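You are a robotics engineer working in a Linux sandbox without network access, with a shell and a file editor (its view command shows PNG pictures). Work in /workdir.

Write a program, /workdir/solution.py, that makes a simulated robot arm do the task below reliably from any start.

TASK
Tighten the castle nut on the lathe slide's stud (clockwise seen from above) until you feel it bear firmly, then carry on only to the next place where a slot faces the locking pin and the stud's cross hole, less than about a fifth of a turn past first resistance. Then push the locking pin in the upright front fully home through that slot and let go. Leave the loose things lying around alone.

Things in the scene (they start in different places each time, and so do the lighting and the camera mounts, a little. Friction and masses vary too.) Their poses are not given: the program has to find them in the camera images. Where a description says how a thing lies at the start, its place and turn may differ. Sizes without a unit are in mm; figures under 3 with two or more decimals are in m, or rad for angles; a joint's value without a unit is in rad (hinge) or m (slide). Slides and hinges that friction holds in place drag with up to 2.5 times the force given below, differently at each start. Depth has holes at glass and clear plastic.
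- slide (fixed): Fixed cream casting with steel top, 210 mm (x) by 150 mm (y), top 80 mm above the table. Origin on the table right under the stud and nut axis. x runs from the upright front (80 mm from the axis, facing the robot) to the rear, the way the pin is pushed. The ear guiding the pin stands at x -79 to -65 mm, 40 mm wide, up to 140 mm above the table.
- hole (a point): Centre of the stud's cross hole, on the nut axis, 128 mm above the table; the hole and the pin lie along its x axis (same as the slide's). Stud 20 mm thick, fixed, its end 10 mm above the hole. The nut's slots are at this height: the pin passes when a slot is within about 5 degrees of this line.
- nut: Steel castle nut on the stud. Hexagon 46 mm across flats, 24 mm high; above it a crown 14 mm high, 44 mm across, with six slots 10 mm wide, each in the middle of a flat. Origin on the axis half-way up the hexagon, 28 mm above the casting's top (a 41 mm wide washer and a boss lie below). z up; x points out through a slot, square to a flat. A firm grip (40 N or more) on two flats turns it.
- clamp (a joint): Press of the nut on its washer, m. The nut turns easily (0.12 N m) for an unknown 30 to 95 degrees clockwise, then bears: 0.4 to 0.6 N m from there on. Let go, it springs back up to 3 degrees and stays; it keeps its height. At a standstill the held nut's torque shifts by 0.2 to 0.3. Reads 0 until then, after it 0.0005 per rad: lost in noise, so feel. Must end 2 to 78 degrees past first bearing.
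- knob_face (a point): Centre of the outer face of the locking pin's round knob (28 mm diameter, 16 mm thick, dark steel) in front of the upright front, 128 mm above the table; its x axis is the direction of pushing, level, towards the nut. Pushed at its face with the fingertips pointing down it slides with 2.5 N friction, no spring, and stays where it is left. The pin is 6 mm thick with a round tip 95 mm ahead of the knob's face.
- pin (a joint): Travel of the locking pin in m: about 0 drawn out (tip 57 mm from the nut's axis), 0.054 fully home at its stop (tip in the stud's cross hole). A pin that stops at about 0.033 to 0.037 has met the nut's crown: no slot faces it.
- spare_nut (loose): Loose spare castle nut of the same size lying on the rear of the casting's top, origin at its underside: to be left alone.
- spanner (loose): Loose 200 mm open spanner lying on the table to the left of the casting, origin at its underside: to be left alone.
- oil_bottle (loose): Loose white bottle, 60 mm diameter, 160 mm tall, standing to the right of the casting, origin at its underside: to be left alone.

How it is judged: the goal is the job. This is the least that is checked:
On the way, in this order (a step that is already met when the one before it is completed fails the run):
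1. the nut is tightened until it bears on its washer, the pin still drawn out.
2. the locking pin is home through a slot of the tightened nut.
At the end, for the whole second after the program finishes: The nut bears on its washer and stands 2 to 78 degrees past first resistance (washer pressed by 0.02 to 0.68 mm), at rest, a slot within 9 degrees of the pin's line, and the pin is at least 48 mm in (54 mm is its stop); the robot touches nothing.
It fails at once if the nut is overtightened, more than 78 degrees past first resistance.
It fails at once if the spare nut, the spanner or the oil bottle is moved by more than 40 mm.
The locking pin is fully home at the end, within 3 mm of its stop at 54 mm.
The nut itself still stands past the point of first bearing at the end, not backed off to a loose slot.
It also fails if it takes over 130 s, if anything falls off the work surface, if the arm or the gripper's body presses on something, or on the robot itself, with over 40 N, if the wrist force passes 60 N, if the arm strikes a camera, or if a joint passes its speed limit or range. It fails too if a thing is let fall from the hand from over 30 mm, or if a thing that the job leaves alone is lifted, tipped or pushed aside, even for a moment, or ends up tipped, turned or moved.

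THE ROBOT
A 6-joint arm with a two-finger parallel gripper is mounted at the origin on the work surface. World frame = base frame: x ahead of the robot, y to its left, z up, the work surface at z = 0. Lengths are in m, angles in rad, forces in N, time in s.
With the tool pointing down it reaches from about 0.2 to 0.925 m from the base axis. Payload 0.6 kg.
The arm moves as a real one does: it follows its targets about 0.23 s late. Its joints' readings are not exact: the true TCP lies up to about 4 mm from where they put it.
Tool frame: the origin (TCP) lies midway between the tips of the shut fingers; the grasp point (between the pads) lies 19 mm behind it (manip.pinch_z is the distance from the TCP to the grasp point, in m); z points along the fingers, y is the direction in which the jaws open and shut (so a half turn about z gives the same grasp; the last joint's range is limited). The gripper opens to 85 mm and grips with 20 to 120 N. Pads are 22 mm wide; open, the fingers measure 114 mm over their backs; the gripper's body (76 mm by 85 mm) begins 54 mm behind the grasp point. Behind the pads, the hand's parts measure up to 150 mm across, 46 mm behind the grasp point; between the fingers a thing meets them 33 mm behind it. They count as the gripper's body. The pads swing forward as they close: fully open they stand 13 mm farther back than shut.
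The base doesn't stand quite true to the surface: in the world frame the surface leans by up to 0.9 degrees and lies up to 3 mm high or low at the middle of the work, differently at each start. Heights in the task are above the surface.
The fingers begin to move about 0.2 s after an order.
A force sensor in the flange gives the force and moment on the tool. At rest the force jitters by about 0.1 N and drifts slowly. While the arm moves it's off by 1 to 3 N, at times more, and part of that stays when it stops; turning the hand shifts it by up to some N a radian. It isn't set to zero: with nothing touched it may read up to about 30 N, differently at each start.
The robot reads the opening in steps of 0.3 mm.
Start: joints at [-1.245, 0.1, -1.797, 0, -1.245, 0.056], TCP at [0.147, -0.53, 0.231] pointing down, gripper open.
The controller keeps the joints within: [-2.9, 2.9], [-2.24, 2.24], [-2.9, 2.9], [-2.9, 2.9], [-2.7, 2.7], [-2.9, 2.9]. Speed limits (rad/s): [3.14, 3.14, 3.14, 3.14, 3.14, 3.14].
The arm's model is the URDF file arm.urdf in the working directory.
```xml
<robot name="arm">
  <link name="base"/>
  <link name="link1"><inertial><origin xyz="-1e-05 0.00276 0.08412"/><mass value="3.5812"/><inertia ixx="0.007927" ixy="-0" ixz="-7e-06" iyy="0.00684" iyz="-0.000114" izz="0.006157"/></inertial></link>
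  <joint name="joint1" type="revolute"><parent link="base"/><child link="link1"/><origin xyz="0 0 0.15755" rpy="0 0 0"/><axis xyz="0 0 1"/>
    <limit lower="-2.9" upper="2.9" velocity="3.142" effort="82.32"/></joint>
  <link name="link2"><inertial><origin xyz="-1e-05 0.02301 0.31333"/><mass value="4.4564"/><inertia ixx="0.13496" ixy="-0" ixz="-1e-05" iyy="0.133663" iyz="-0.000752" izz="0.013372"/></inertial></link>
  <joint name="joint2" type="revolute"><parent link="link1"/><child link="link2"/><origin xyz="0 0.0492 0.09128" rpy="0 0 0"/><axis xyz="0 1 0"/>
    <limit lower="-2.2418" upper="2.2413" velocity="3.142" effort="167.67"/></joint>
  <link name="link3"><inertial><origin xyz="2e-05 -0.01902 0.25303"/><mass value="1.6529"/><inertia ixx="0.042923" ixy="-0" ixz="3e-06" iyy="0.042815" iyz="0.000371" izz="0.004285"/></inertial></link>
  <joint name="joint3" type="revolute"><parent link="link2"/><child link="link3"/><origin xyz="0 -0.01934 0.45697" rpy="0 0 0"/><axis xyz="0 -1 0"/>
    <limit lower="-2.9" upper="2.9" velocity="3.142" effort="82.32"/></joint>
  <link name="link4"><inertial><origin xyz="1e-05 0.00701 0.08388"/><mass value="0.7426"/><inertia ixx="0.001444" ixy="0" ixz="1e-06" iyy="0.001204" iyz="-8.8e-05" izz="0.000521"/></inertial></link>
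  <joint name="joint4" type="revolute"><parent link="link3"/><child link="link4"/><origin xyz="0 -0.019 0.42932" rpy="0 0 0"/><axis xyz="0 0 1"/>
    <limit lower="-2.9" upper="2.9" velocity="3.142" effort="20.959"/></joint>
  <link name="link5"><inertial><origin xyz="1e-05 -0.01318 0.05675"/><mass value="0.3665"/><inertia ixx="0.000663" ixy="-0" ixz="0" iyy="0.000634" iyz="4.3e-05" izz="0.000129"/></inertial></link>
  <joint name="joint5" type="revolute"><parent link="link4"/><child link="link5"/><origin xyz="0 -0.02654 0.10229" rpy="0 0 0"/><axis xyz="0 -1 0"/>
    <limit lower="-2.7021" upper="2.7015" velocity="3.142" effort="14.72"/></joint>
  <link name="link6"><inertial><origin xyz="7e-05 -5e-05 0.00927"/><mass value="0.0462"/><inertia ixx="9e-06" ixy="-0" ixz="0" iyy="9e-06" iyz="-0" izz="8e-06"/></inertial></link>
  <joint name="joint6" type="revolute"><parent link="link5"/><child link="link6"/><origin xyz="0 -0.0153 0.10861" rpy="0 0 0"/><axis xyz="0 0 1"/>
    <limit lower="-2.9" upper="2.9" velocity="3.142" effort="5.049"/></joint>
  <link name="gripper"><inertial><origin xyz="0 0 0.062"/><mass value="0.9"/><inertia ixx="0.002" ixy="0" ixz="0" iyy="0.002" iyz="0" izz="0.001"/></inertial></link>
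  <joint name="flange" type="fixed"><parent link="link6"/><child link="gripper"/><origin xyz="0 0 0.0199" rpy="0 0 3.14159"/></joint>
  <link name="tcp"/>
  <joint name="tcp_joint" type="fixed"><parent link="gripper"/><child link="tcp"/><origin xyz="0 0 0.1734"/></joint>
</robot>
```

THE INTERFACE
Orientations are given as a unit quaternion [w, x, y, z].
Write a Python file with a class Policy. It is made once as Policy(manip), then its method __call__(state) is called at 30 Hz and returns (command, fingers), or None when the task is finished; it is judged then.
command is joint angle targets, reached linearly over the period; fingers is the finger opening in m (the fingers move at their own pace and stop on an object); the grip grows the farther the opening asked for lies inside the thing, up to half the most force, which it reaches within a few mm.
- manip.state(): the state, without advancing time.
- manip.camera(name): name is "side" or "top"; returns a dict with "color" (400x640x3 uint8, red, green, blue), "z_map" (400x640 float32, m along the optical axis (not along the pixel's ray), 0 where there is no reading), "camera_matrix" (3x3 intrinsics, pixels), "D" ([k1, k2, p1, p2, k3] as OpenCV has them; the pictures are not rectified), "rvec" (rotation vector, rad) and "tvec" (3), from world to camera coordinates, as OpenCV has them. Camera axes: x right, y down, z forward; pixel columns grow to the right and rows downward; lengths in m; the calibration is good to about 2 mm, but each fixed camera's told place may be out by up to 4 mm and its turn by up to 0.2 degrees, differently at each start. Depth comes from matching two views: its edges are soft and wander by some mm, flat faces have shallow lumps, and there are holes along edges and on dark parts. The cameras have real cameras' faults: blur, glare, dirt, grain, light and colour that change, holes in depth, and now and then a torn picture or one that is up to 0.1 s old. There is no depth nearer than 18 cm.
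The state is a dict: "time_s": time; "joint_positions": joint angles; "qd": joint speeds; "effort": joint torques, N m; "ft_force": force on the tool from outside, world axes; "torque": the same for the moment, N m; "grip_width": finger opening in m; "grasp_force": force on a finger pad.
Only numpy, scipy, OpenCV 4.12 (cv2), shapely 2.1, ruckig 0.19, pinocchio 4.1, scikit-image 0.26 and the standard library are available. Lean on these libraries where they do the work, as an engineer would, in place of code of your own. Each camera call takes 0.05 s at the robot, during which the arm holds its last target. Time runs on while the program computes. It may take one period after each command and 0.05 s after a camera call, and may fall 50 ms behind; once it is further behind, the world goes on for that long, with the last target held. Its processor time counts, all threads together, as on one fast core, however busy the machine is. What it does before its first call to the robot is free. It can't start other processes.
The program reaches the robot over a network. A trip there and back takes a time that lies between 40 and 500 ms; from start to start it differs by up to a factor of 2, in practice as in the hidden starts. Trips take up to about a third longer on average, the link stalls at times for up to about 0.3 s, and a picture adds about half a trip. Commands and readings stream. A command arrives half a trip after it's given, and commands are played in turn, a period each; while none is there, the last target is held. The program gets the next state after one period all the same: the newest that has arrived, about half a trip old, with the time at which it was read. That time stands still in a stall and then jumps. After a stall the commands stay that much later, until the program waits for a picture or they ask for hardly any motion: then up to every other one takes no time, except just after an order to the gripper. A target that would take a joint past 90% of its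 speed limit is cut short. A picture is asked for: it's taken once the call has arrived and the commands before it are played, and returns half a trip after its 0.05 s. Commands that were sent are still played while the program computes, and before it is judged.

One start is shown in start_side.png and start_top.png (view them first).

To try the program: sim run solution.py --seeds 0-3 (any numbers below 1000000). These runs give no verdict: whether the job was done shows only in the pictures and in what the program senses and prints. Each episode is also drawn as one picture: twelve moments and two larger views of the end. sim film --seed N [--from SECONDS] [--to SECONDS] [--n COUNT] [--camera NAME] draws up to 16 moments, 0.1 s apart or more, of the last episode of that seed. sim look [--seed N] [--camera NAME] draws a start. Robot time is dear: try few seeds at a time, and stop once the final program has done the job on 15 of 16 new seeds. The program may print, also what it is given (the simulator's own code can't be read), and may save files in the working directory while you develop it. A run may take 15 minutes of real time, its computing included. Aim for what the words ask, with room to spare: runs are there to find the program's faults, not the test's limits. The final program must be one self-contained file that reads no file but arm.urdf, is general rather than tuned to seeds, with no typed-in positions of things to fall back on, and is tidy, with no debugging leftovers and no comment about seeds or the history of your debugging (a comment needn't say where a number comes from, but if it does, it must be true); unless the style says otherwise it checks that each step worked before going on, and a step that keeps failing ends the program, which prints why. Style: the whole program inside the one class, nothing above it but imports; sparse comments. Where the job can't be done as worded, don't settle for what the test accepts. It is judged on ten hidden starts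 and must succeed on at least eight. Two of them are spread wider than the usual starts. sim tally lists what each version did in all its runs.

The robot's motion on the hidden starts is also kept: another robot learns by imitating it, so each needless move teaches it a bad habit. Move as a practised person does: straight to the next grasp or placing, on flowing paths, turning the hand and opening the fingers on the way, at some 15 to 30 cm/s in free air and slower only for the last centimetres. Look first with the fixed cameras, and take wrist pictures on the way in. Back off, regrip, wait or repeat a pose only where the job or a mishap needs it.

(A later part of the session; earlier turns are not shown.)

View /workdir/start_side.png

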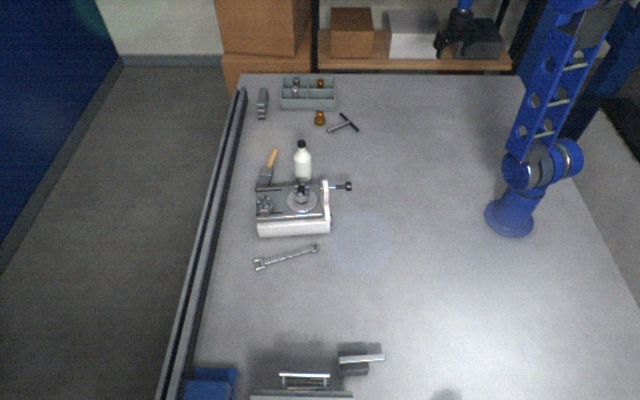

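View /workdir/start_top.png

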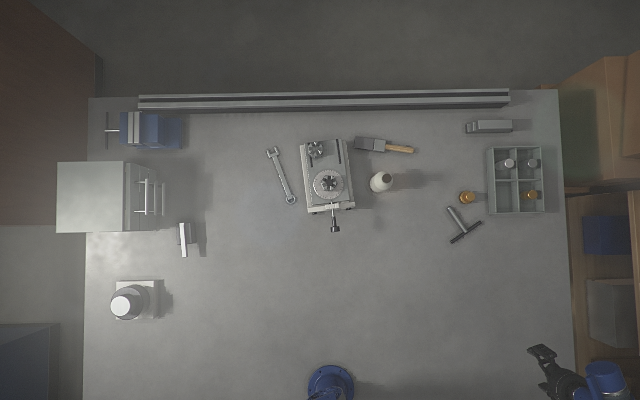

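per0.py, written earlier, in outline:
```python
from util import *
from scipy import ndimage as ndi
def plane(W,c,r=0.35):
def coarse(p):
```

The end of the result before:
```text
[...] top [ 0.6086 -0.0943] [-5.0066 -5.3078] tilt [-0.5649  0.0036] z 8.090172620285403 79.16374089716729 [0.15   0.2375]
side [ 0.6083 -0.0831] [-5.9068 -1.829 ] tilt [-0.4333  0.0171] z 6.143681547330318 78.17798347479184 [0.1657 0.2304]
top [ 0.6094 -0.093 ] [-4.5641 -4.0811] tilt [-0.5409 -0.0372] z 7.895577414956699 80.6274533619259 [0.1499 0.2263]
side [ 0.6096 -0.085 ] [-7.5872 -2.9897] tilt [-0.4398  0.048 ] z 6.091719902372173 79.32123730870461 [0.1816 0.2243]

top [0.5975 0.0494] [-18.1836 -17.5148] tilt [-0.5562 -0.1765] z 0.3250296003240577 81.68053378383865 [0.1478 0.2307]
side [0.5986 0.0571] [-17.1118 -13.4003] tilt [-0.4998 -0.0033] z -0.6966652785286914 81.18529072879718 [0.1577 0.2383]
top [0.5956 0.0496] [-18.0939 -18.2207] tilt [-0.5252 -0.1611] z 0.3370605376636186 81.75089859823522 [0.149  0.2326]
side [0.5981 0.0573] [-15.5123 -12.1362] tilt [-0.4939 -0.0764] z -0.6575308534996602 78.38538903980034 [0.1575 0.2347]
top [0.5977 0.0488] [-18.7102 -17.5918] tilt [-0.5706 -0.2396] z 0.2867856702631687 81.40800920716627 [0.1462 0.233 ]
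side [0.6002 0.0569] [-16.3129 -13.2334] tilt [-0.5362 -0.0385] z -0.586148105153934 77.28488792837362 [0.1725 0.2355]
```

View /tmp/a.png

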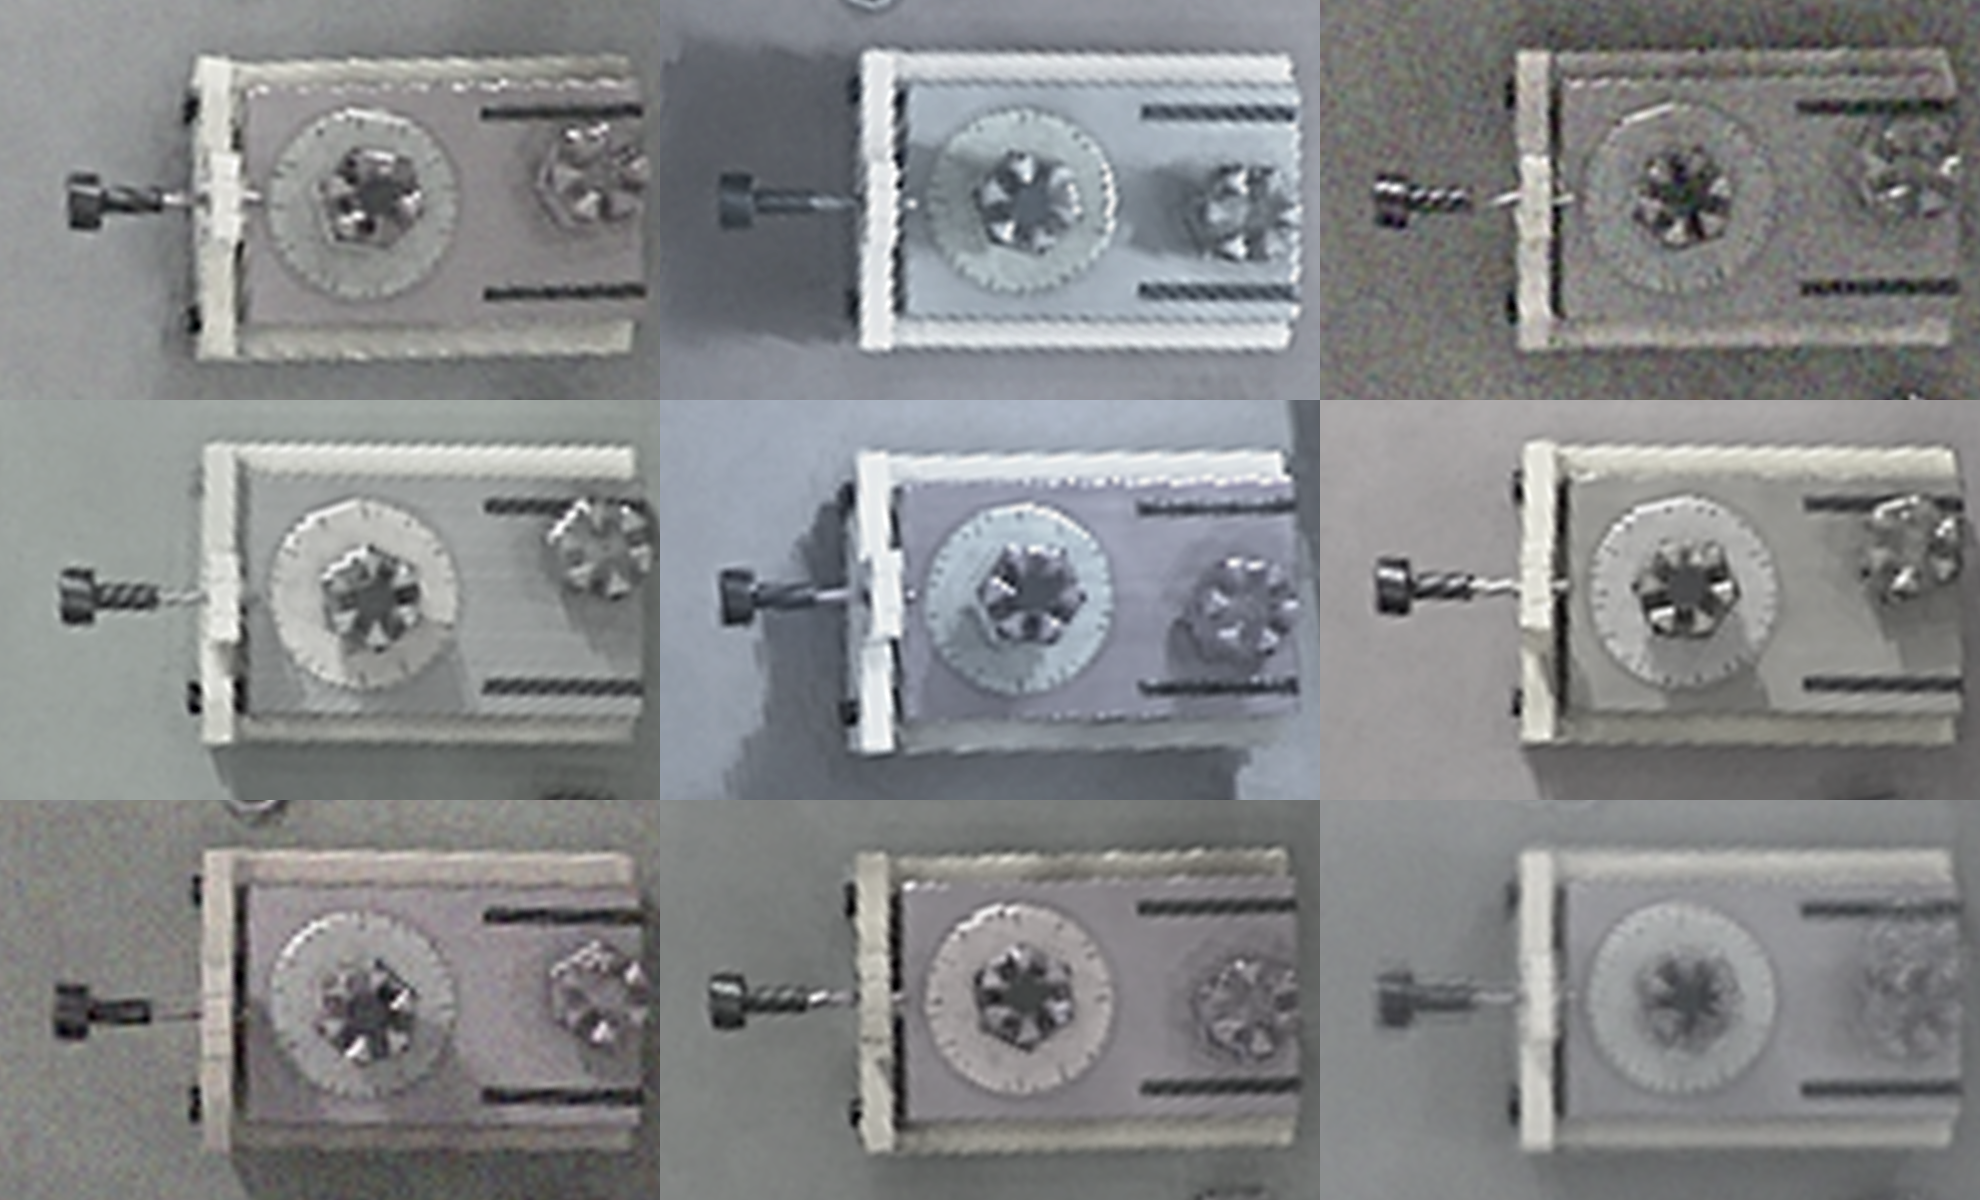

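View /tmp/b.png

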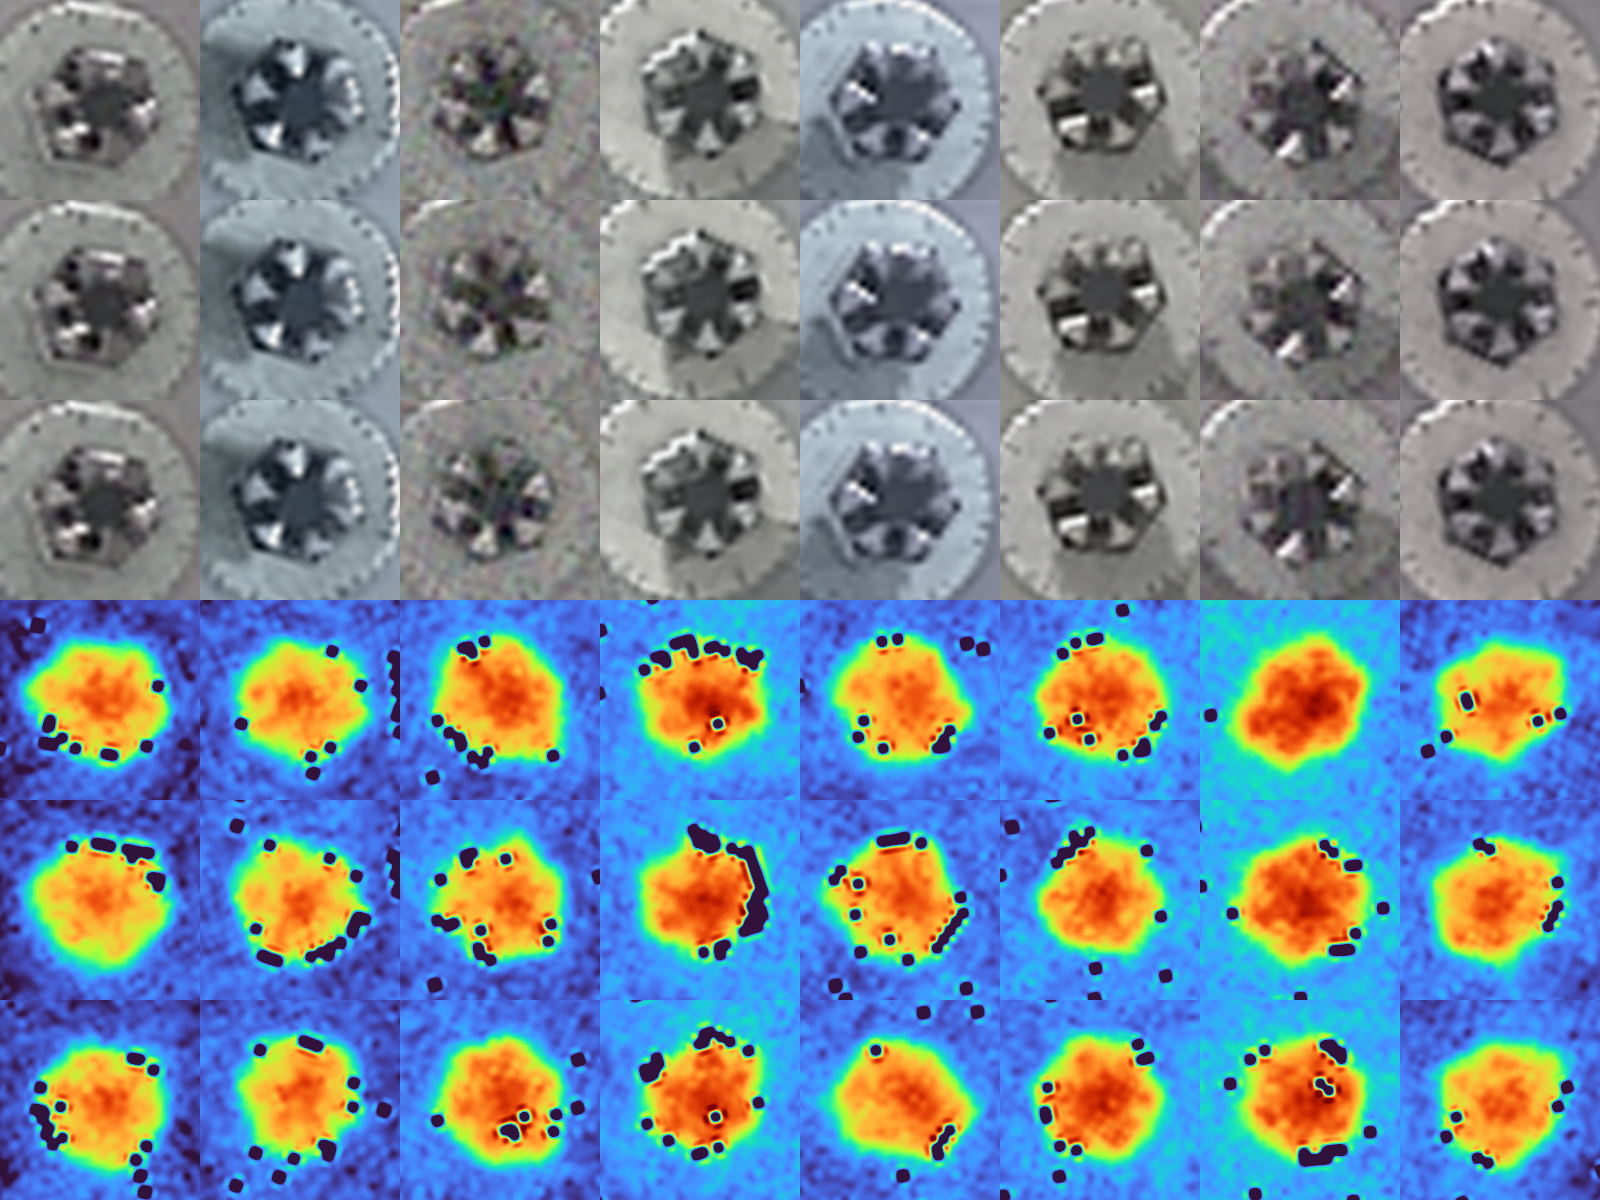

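```bash
cd /workdir; cat > per1.py <<'E'
from per0 import *
from scipy.optimize import minimize
import time
def features():
    F=[]
    def line(a,b,z,n):  # directed so that the normal (left of a->b) points to the brighter side
        a,b=np.array(a,float),np.array(b,float); d=(b-a)/np.linalg.norm(b-a)
        F.append((np.c_[np.linspace(a,b,n),np.full(n,z)],np.tile([-d[1],d[0],0],(n,1))))
    def ring(r,z,n):
        t=np.arange(n)*2*np.pi/n; N=np.c_[np.cos(t),np.sin(t),0*t]; F.append((N*r+[0,0,z],N))
    for y in (45,-45):
        line((64,y+3),(125,y+3),80,20); line((125,y-3),(64,y-3),80,20); line((60,y-2),(60,y+2),80,3)
    line((-150,14),(-138,14),128,5); line((-138,-14),(-150,-14),128,5); line((-152,-11),(-152,11),128,8)
    line((-132,6),(-110,6),128,8); line((-110,-6),(-132,-6),128,8)
    line((-136,13),(-136,8),128,2);line((-136,-8),(-136,-13),128,2)
    ring(10,138,20)
    ns=sum(len(f[0]) for f in F)
    ring(47,83,60)
    P,N=(np.vstack(a) for a in zip(*F))
    return P/1e3,N/1e3,ns
def sample(p,img,pose,co,X):
    c,s=np.cos(pose[2]),np.sin(pose[2])
    R=np.array([[c,-s,0],[s,c,0],[0,0,1]]); T=np.array([[1,0,-co[0]],[0,1,-co[1]],[co[0],co[1],1]])
    o=np.r_[pose[:2],(pose[:2]-[.55,0])@co[:2]+co[2]]
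    uv=proj(p,X@(T@R).T+o)
    return ndi.map_coordinates(img,[uv[...,1],uv[...,0]],order=1,mode='nearest')
def gray(p,sig):
    g=np.log(p['color'].mean(2)+10).astype(np.float32); return cv2.GaussianBlur(g,(0,0),sig)
def refine(p,pose,co):
    P,N,ns=features(); X=np.stack([P+2.5*N,P-2.5*N])
    for sig in (1.2,.5):
        g=gray(p,sig)
        def cost(d):
            a,b=sample(p,g,pose+d*[1e-3,1e-3,.01],co,X); e=np.tanh((a-b)/.3)
            return -(e[:ns].sum()-.5*e[ns:].sum()*0)/len(e)
        r=minimize(cost,np.zeros(3),method='Nelder-Mead',options=dict(initial_simplex=np.vstack([np.zeros(3),2*np.eye(3)]),xatol=.03,fatol=1e-4))
        pose=pose+r.x*[1e-3,1e-3,.01]
    return pose,-r.fun
def star(p,pose,co):
    t=np.arange(72)*np.pi/36; out=[]
    g=gray(p,.3)
    for rs,z in (((.013,.015,.017,.019),.130),((.024,.025,.026),.115)):
        X=np.stack([np.c_[r*np.cos(t),r*np.sin(t),z+0*t] for r in rs])
        v=sample(p,g,pose,co,X); v=np.clip(v,*np.percentile(v,[8,80])); v=v-v.mean()
        h=-(v*np.exp(6j*t)).mean(); out+=[np.degrees(np.angle(h))/6%60,abs(h)/v.std()]
    return np.array(out)
if __name__=='__main__':
  ims=[];ns=[]
  for pics,log in load():
    for c,p in pics[::2]:
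        o,yaw,y2,co,top,ab=coarse(p); t=time.time(); pose,sc=refine(p,np.r_[o,(yaw+y2)/2],co)
        print(pose[:2]*1e3,np.degrees(pose[2]).round(2),'d',(pose[:2]-o)*1e3,np.degrees(pose[2]-(yaw+y2)/2).round(1),round(sc,2),star(p,pose,co),round(time.time()-t,3))
    g=np.arange(-.04,.04,.0002); z=(pose[:2]-[.55,0])@co[:2]+co[2]
    im=np.ascontiguousarray(cv2.normalize(ortho(p,pose[:2],pose[2],.13+z,g,-g),None,0,255,cv2.NORM_MINMAX)[...,::-1])
    for k in range(6):
        a=np.radians(star(p,pose,co)[0]+60*k); cv2.line(im,(200,200),(int(200+140*np.cos(a)),int(200-140*np.sin(a))),(0,0,255),1)
    ns.append(im)
    ims.append(cv2.normalize(ortho(p,pose[:2],pose[2],.08+z,np.arange(-.18,.15,.00025),np.arange(.1,-.1,-.00025)),None,0,255,cv2.NORM_MINMAX))
    print()
  m=np.mean(ims,0).astype(np.uint8)
  cv2.imwrite('/tmp/a.png',m[...,::-1]); cv2.imwrite('/tmp/b.png',np.vstack([np.hstack(ns[:4]),np.hstack(ns[4:8])]))
E
python per1.py
```

View /tmp/a.png

View /tmp/b.png

```text
[656.656  153.6153] 12.9 d [ 5.4228 -0.8998] -0.1 0.61 [13.3113  0.3438 50.9928  0.2894] 0.058
[656.6519 153.578 ] 12.91 d [5.0881 0.3752] -0.2 0.62 [13.4736  0.3389 50.4322  0.2895] 0.069
[656.5357 153.5522] 12.92 d [3.6469 1.093 ] -0.8 0.61 [13.3498  0.3482 51.0529  0.302 ] 0.064

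[629.6232  46.627 ] 18.02 d [0.4803 0.267 ] -0.3 0.47 [15.0699  0.5042 45.5326  0.1326] 0.039
[629.7036  46.7237] 18.03 d [2.1394 0.8458] -0.5 0.47 [15.1171  0.5032 45.3496  0.13  ] 0.045
[629.5961  46.5886] 18.03 d [ 1.374  -1.1649] -0.9 0.47 [15.0776  0.5031 45.3591  0.1322] 0.043

[619.4646  29.9741] -16.75 d [2.5045 1.6081] 0.2 0.56 [45.4942  0.3468 19.8581  0.2199] 0.035
[618.5962  30.0765] -16.76 d [0.8115 2.3333] 0.2 0.56 [44.8765  0.4555 19.0543  0.3247] 0.042
[618.9988  29.9471] -16.75 d [2.1381 2.0693] 0.3 0.54 [44.2679  0.4002 20.5722  0.2088] 0.044

[619.9223 -55.1784] -19.17 d [4.3568 2.5059] 0.6 0.52 [ 4.1953  0.4515 34.3373  0.1242] 0.045
[619.9319 -55.1195] -19.18 d [4.8731 0.8703] 0.8 0.52 [ 4.462   0.4592 34.6022  0.1277] 0.042
[619.8614 -55.1915] -19.18 d [2.5211 1.1642] 0.9 0.52 [ 4.4002  0.4542 34.7604  0.1271] 0.045

[705.8875  85.8426] -9.07 d [-0.1381  0.7662] -0.1 0.57 [23.8838  0.5376 56.3401  0.3053] 0.045
[705.8722  85.844 ] -9.06 d [ 1.741  -0.0142] -0.6 0.57 [23.9312  0.5379 56.3036  0.3076] 0.045
[705.9712  85.7898] -9.07 d [0.2598 1.5675] 0.7 0.57 [23.8758  0.5339 56.2857  0.3063] 0.045

[567.408   69.4929] -11.07 d [6.6744 4.129 ] 0.7 0.49 [20.3655  0.1799 12.4106  0.0896] 0.053
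[567.5274  69.4956] -11.08 d [6.8043 3.3674] 0.8 0.49 [20.4299  0.1847 12.306   0.0876] 0.055
[567.454   69.4334] -11.07 d [7.2829 3.5335] 0.8 0.49 [20.3793  0.1791 12.6896  0.0867] 0.054

[609.9167 -96.5358] -4.92 d [ 1.5799 -1.6524] -0.0 0.63 [46.3163  0.4304 25.9738  0.2375] 0.05
[610.1997 -96.4256] -4.94 d [ 1.6079 -2.0871] 0.2 0.62 [45.6229  0.4216 25.8521  0.2096] 0.054
[610.0485 -96.5949] -4.94 d [ 0.6045 -3.5923] -0.6 0.62 [46.0659  0.4215 26.0231  0.2326] 0.053

[597.7687  49.261 ] -17.28 d [ 0.2204 -0.1745] 0.6 0.57 [ 3.9597  0.5371 34.8605  0.2574] 0.045
[597.8049  49.2835] -17.29 d [ 2.2242 -0.3109] 0.9 0.57 [ 4.0098  0.5389 34.9523  0.2693] 0.047
[597.771  49.171] -17.27 d [0.0846 0.4191] 0.9 0.57 [ 3.9978  0.5375 34.9916  0.274 ] 0.045
```

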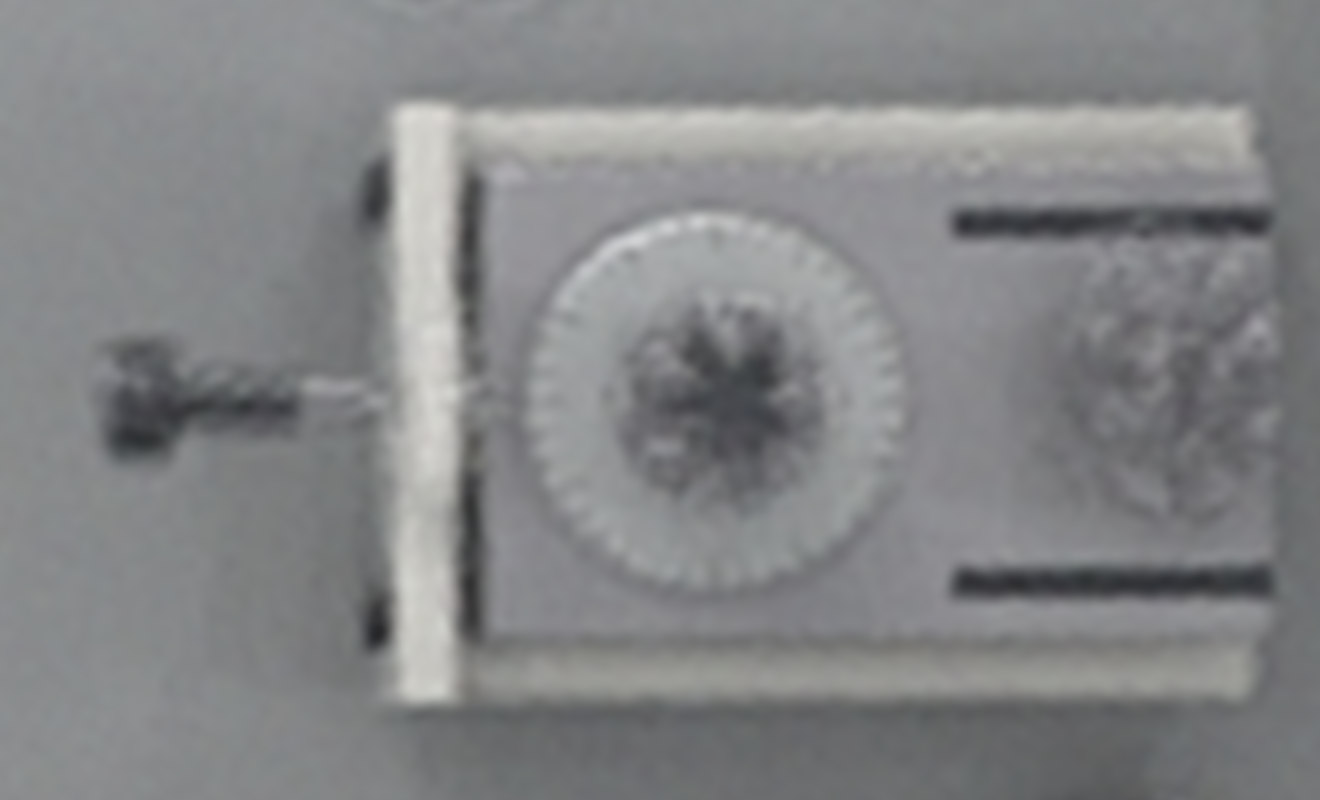

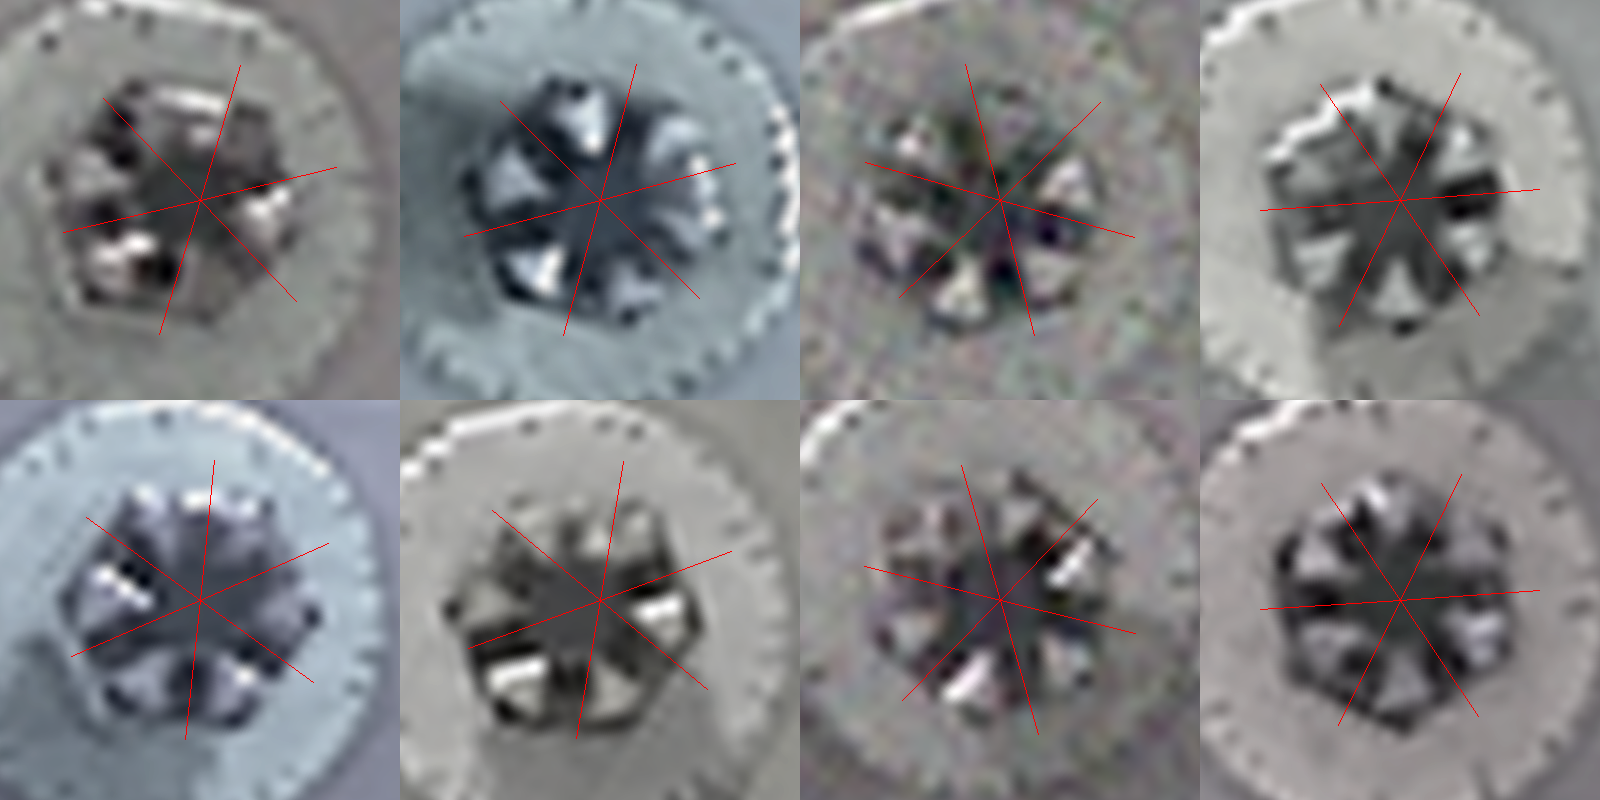

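```bash
cd /workdir; cat > per2.py <<'E'
from per1 import *
def features():
    F=[]
    def line(a,b,z,n):
        a,b=np.array(a,float),np.array(b,float); d=(b-a)/np.linalg.norm(b-a)
        F.append((np.c_[np.linspace(a,b,n),np.full(n,z)],np.tile([-d[1],d[0],0],(n,1))))
    def ring(r,z,n):
        t=np.arange(n)*2*np.pi/n; N=np.c_[np.cos(t),np.sin(t),0*t]; F.append((N*r+[0,0,z],N))
    for y in (45,-45):
        line((64,y+3),(125,y+3),80,20); line((125,y-3),(64,y-3),80,20); line((59,y-2),(59,y+2),80,5)
    line((-150,14),(-138,14),128,5); line((-138,-14),(-150,-14),128,5); line((-152,-11),(-152,11),135,8)
    line((-132,6),(-110,6),128,8); line((-110,-6),(-132,-6),128,8)
    ring(10,138,20)
    ns=sum(len(f[0]) for f in F)
    ring(46.5,83,60)
    P,N=(np.vstack(a) for a in zip(*F))
    N[ns:]*=-.7
    return P/1e3,N/1e3,ns
def refine(p,pose,co):
    P,N,ns=features(); X=np.stack([P+2.5*N,P-2.5*N])
    for sig in (1.2,.5):
        g=gray(p,sig)
        def cost(d):
            a,b=sample(p,g,pose+d*[1e-3,1e-3,.01],co,X); e=np.tanh((a-b)/.3)
            return -e.mean()
        r=minimize(cost,np.zeros(3),method='Nelder-Mead',options=dict(initial_simplex=np.vstack([np.zeros(3),2*np.eye(3)]),xatol=.03,fatol=1e-4))
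        pose=pose+r.x*[1e-3,1e-3,.01]
    return pose,-r.fun
def starfit(p,pose,co):
    g=gray(p,.3); a=np.arange(-21,21.1,1.); X,Y=np.meshgrid(a,a); k=np.hypot(X,Y)<=20.5; X,Y=X[k],Y[k]
    r=np.hypot(X,Y); t=np.arctan2(Y,X); lat=np.abs(r*np.sin((t+np.pi/6)%(np.pi/3)-np.pi/6))
    T=1/(1+np.exp(-(lat-5)/1.))/(1+np.exp(-(r-11)/1.)); T-=T.mean(); T/=np.linalg.norm(T)
    P=np.c_[X,Y,134+0*X]/1e3
    def cost(d):
        v=sample(p,g,pose+d*[1e-3,1e-3,np.pi/60],co,P); v=np.clip(v,*np.percentile(v,[15,90])); v-=v.mean()
        return -v@T/np.linalg.norm(v)
    d=min((np.array([0,0,a]) for a in range(0,20,2)),key=cost)
    r=minimize(cost,d,method='Nelder-Mead',options=dict(initial_simplex=d+np.vstack([np.zeros(3),np.eye(3)]),xatol=.03,fatol=1e-4))
    return r.x*[1,1,3],-r.fun
if __name__=='__main__':
  ims=[];ns=[]
  for pics,log in load():
    for c,p in pics[::2]:
        o,yaw,y2,co,top,ab=coarse(p); t=time.time(); pose,sc=refine(p,np.r_[o,(yaw+y2)/2],co); d,q=starfit(p,pose,co)
        print(pose[:2]*1e3,np.degrees(pose[2]).round(2),'d',(pose[:2]-o)*1e3,round(sc,2),d,round(q,2),round(time.time()-t,3))
    g=np.arange(-.04,.04,.0002); z=(pose[:2]-[.55,0])@co[:2]+co[2]
    im=np.ascontiguousarray(cv2.normalize(ortho(p,pose[:2]+d[:2]/1e3,pose[2],.134+z,g,-g),None,0,255,cv2.NORM_MINMAX)[...,::-1])
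    for k in range(6):
        a=np.radians(d[2]+60*k); cv2.line(im,(200,200),(int(200+140*np.cos(a)),int(200-140*np.sin(a))),(0,0,255),1)
    ns.append(im)
    im=cv2.normalize(ortho(p,pose[:2],pose[2],.08+z,np.arange(-.18,.15,.0005),np.arange(.1,-.1,-.0005)),None,0,255,cv2.NORM_MINMAX); ims.append(im.copy())
    cv2.circle(ims[-1],(360,200),94,(255,0,0)); cv2.line(ims[-1],(478,0),(478,400),(255,0,0))
    print()
  ims.append(np.mean(ims,0).astype(np.uint8))
  cv2.imwrite('/tmp/a.png',np.vstack([np.hstack(ims[i:i+3]) for i in (0,3,6)])[...,::-1]); cv2.imwrite('/tmp/b.png',np.vstack([np.hstack(ns[:4]),np.hstack(ns[4:8])]))
E
python per2.py
```

View /tmp/a.png

View /tmp/b.png

```text
[655.4485 153.7407] 12.79 d [ 4.2154 -0.7744] 0.71 [-2.0344 -0.5279 16.0344] 0.73 0.081
[655.3943 153.667 ] 12.81 d [3.8305 0.4643] 0.71 [-1.9054 -0.4582 15.9036] 0.72 0.072
[655.3217 153.674 ] 12.79 d [2.433  1.2149] 0.71 [-1.9889 -0.6277 15.5967] 0.73 0.057

[629.738   46.6274] 18.03 d [0.5951 0.2674] 0.54 [-1.1333 -0.2931 15.0683] 0.84 0.062
[629.7275  46.7087] 18.02 d [2.1632 0.8308] 0.54 [-1.0167 -0.2079 15.0462] 0.84 0.059
[629.7273  46.5971] 18.04 d [ 1.5052 -1.1565] 0.54 [-1.1178 -0.2746 15.028 ] 0.84 0.057

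[617.4373  30.5534] -16.81 d [0.4772 2.1874] 0.66 [-1.4018  0.2235 46.2426] 0.9 0.057
[617.0594  30.663 ] -16.78 d [-0.7253  2.9198] 0.66 [-1.0989  0.0335 45.7216] 0.91 0.054
[616.6587  30.747 ] -16.87 d [-0.202   2.8692] 0.65 [-0.8292  0.0193 45.9101] 0.91 0.062

[617.9911 -54.3468] -19.23 d [2.4256 3.3376] 0.64 [-0.5568 -0.1236  5.7415] 0.88 0.052
[618.0234 -54.3505] -19.23 d [2.9645 1.6393] 0.64 [-0.5297 -0.0716  5.8376] 0.88 0.073
[617.9281 -54.3915] -19.23 d [0.5879 1.9642] 0.64 [-0.5582 -0.1141  5.8116] 0.88 0.094

[705.2231  86.4675] -9.16 d [-0.8025  1.3911] 0.71 [-0.5972  0.113  24.751 ] 0.85 0.054
[705.213   86.4461] -9.16 d [1.0817 0.5879] 0.71 [-0.6262  0.0944 24.8029] 0.85 0.051
[705.263   86.4258] -9.16 d [-0.4483  2.2036] 0.71 [-0.5414  0.1628 24.9012] 0.85 0.054

[563.8591  70.1375] -11.09 d [3.1254 4.7736] 0.6 [-1.0198 -0.5092 24.7379] 0.83 0.057
[563.9714  70.1784] -11.1 d [3.2483 4.0502] 0.6 [-1.0093 -0.5834 24.7727] 0.83 0.06
[563.8941  70.1157] -11.09 d [3.7229 4.2157] 0.6 [-0.9622 -0.6855 24.811 ] 0.83 0.06

[607.8327 -95.9532] -5.0 d [-0.5041 -1.0698] 0.69 [-0.1382  0.0419 48.4827] 0.87 0.051
[607.8482 -95.8201] -5.0 d [-0.7436 -1.4816] 0.69 [-0.082  -0.0776 48.3015] 0.87 0.062
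[607.7354 -95.8864] -5.05 d [-1.7085 -2.8839] 0.69 [ 0.0095 -0.0209 48.5228] 0.87 0.058

[596.4952  49.8259] -17.28 d [-1.0531  0.3904] 0.71 [-0.3517 -0.397   4.5594] 0.88 0.054
[596.5408  49.8543] -17.3 d [0.9601 0.2598] 0.71 [-0.393  -0.4037  4.7131] 0.88 0.06
[596.4691  49.8244] -17.28 d [-1.2173  1.0725] 0.71 [-0.3631 -0.5254  4.5078] 0.89 0.059
```

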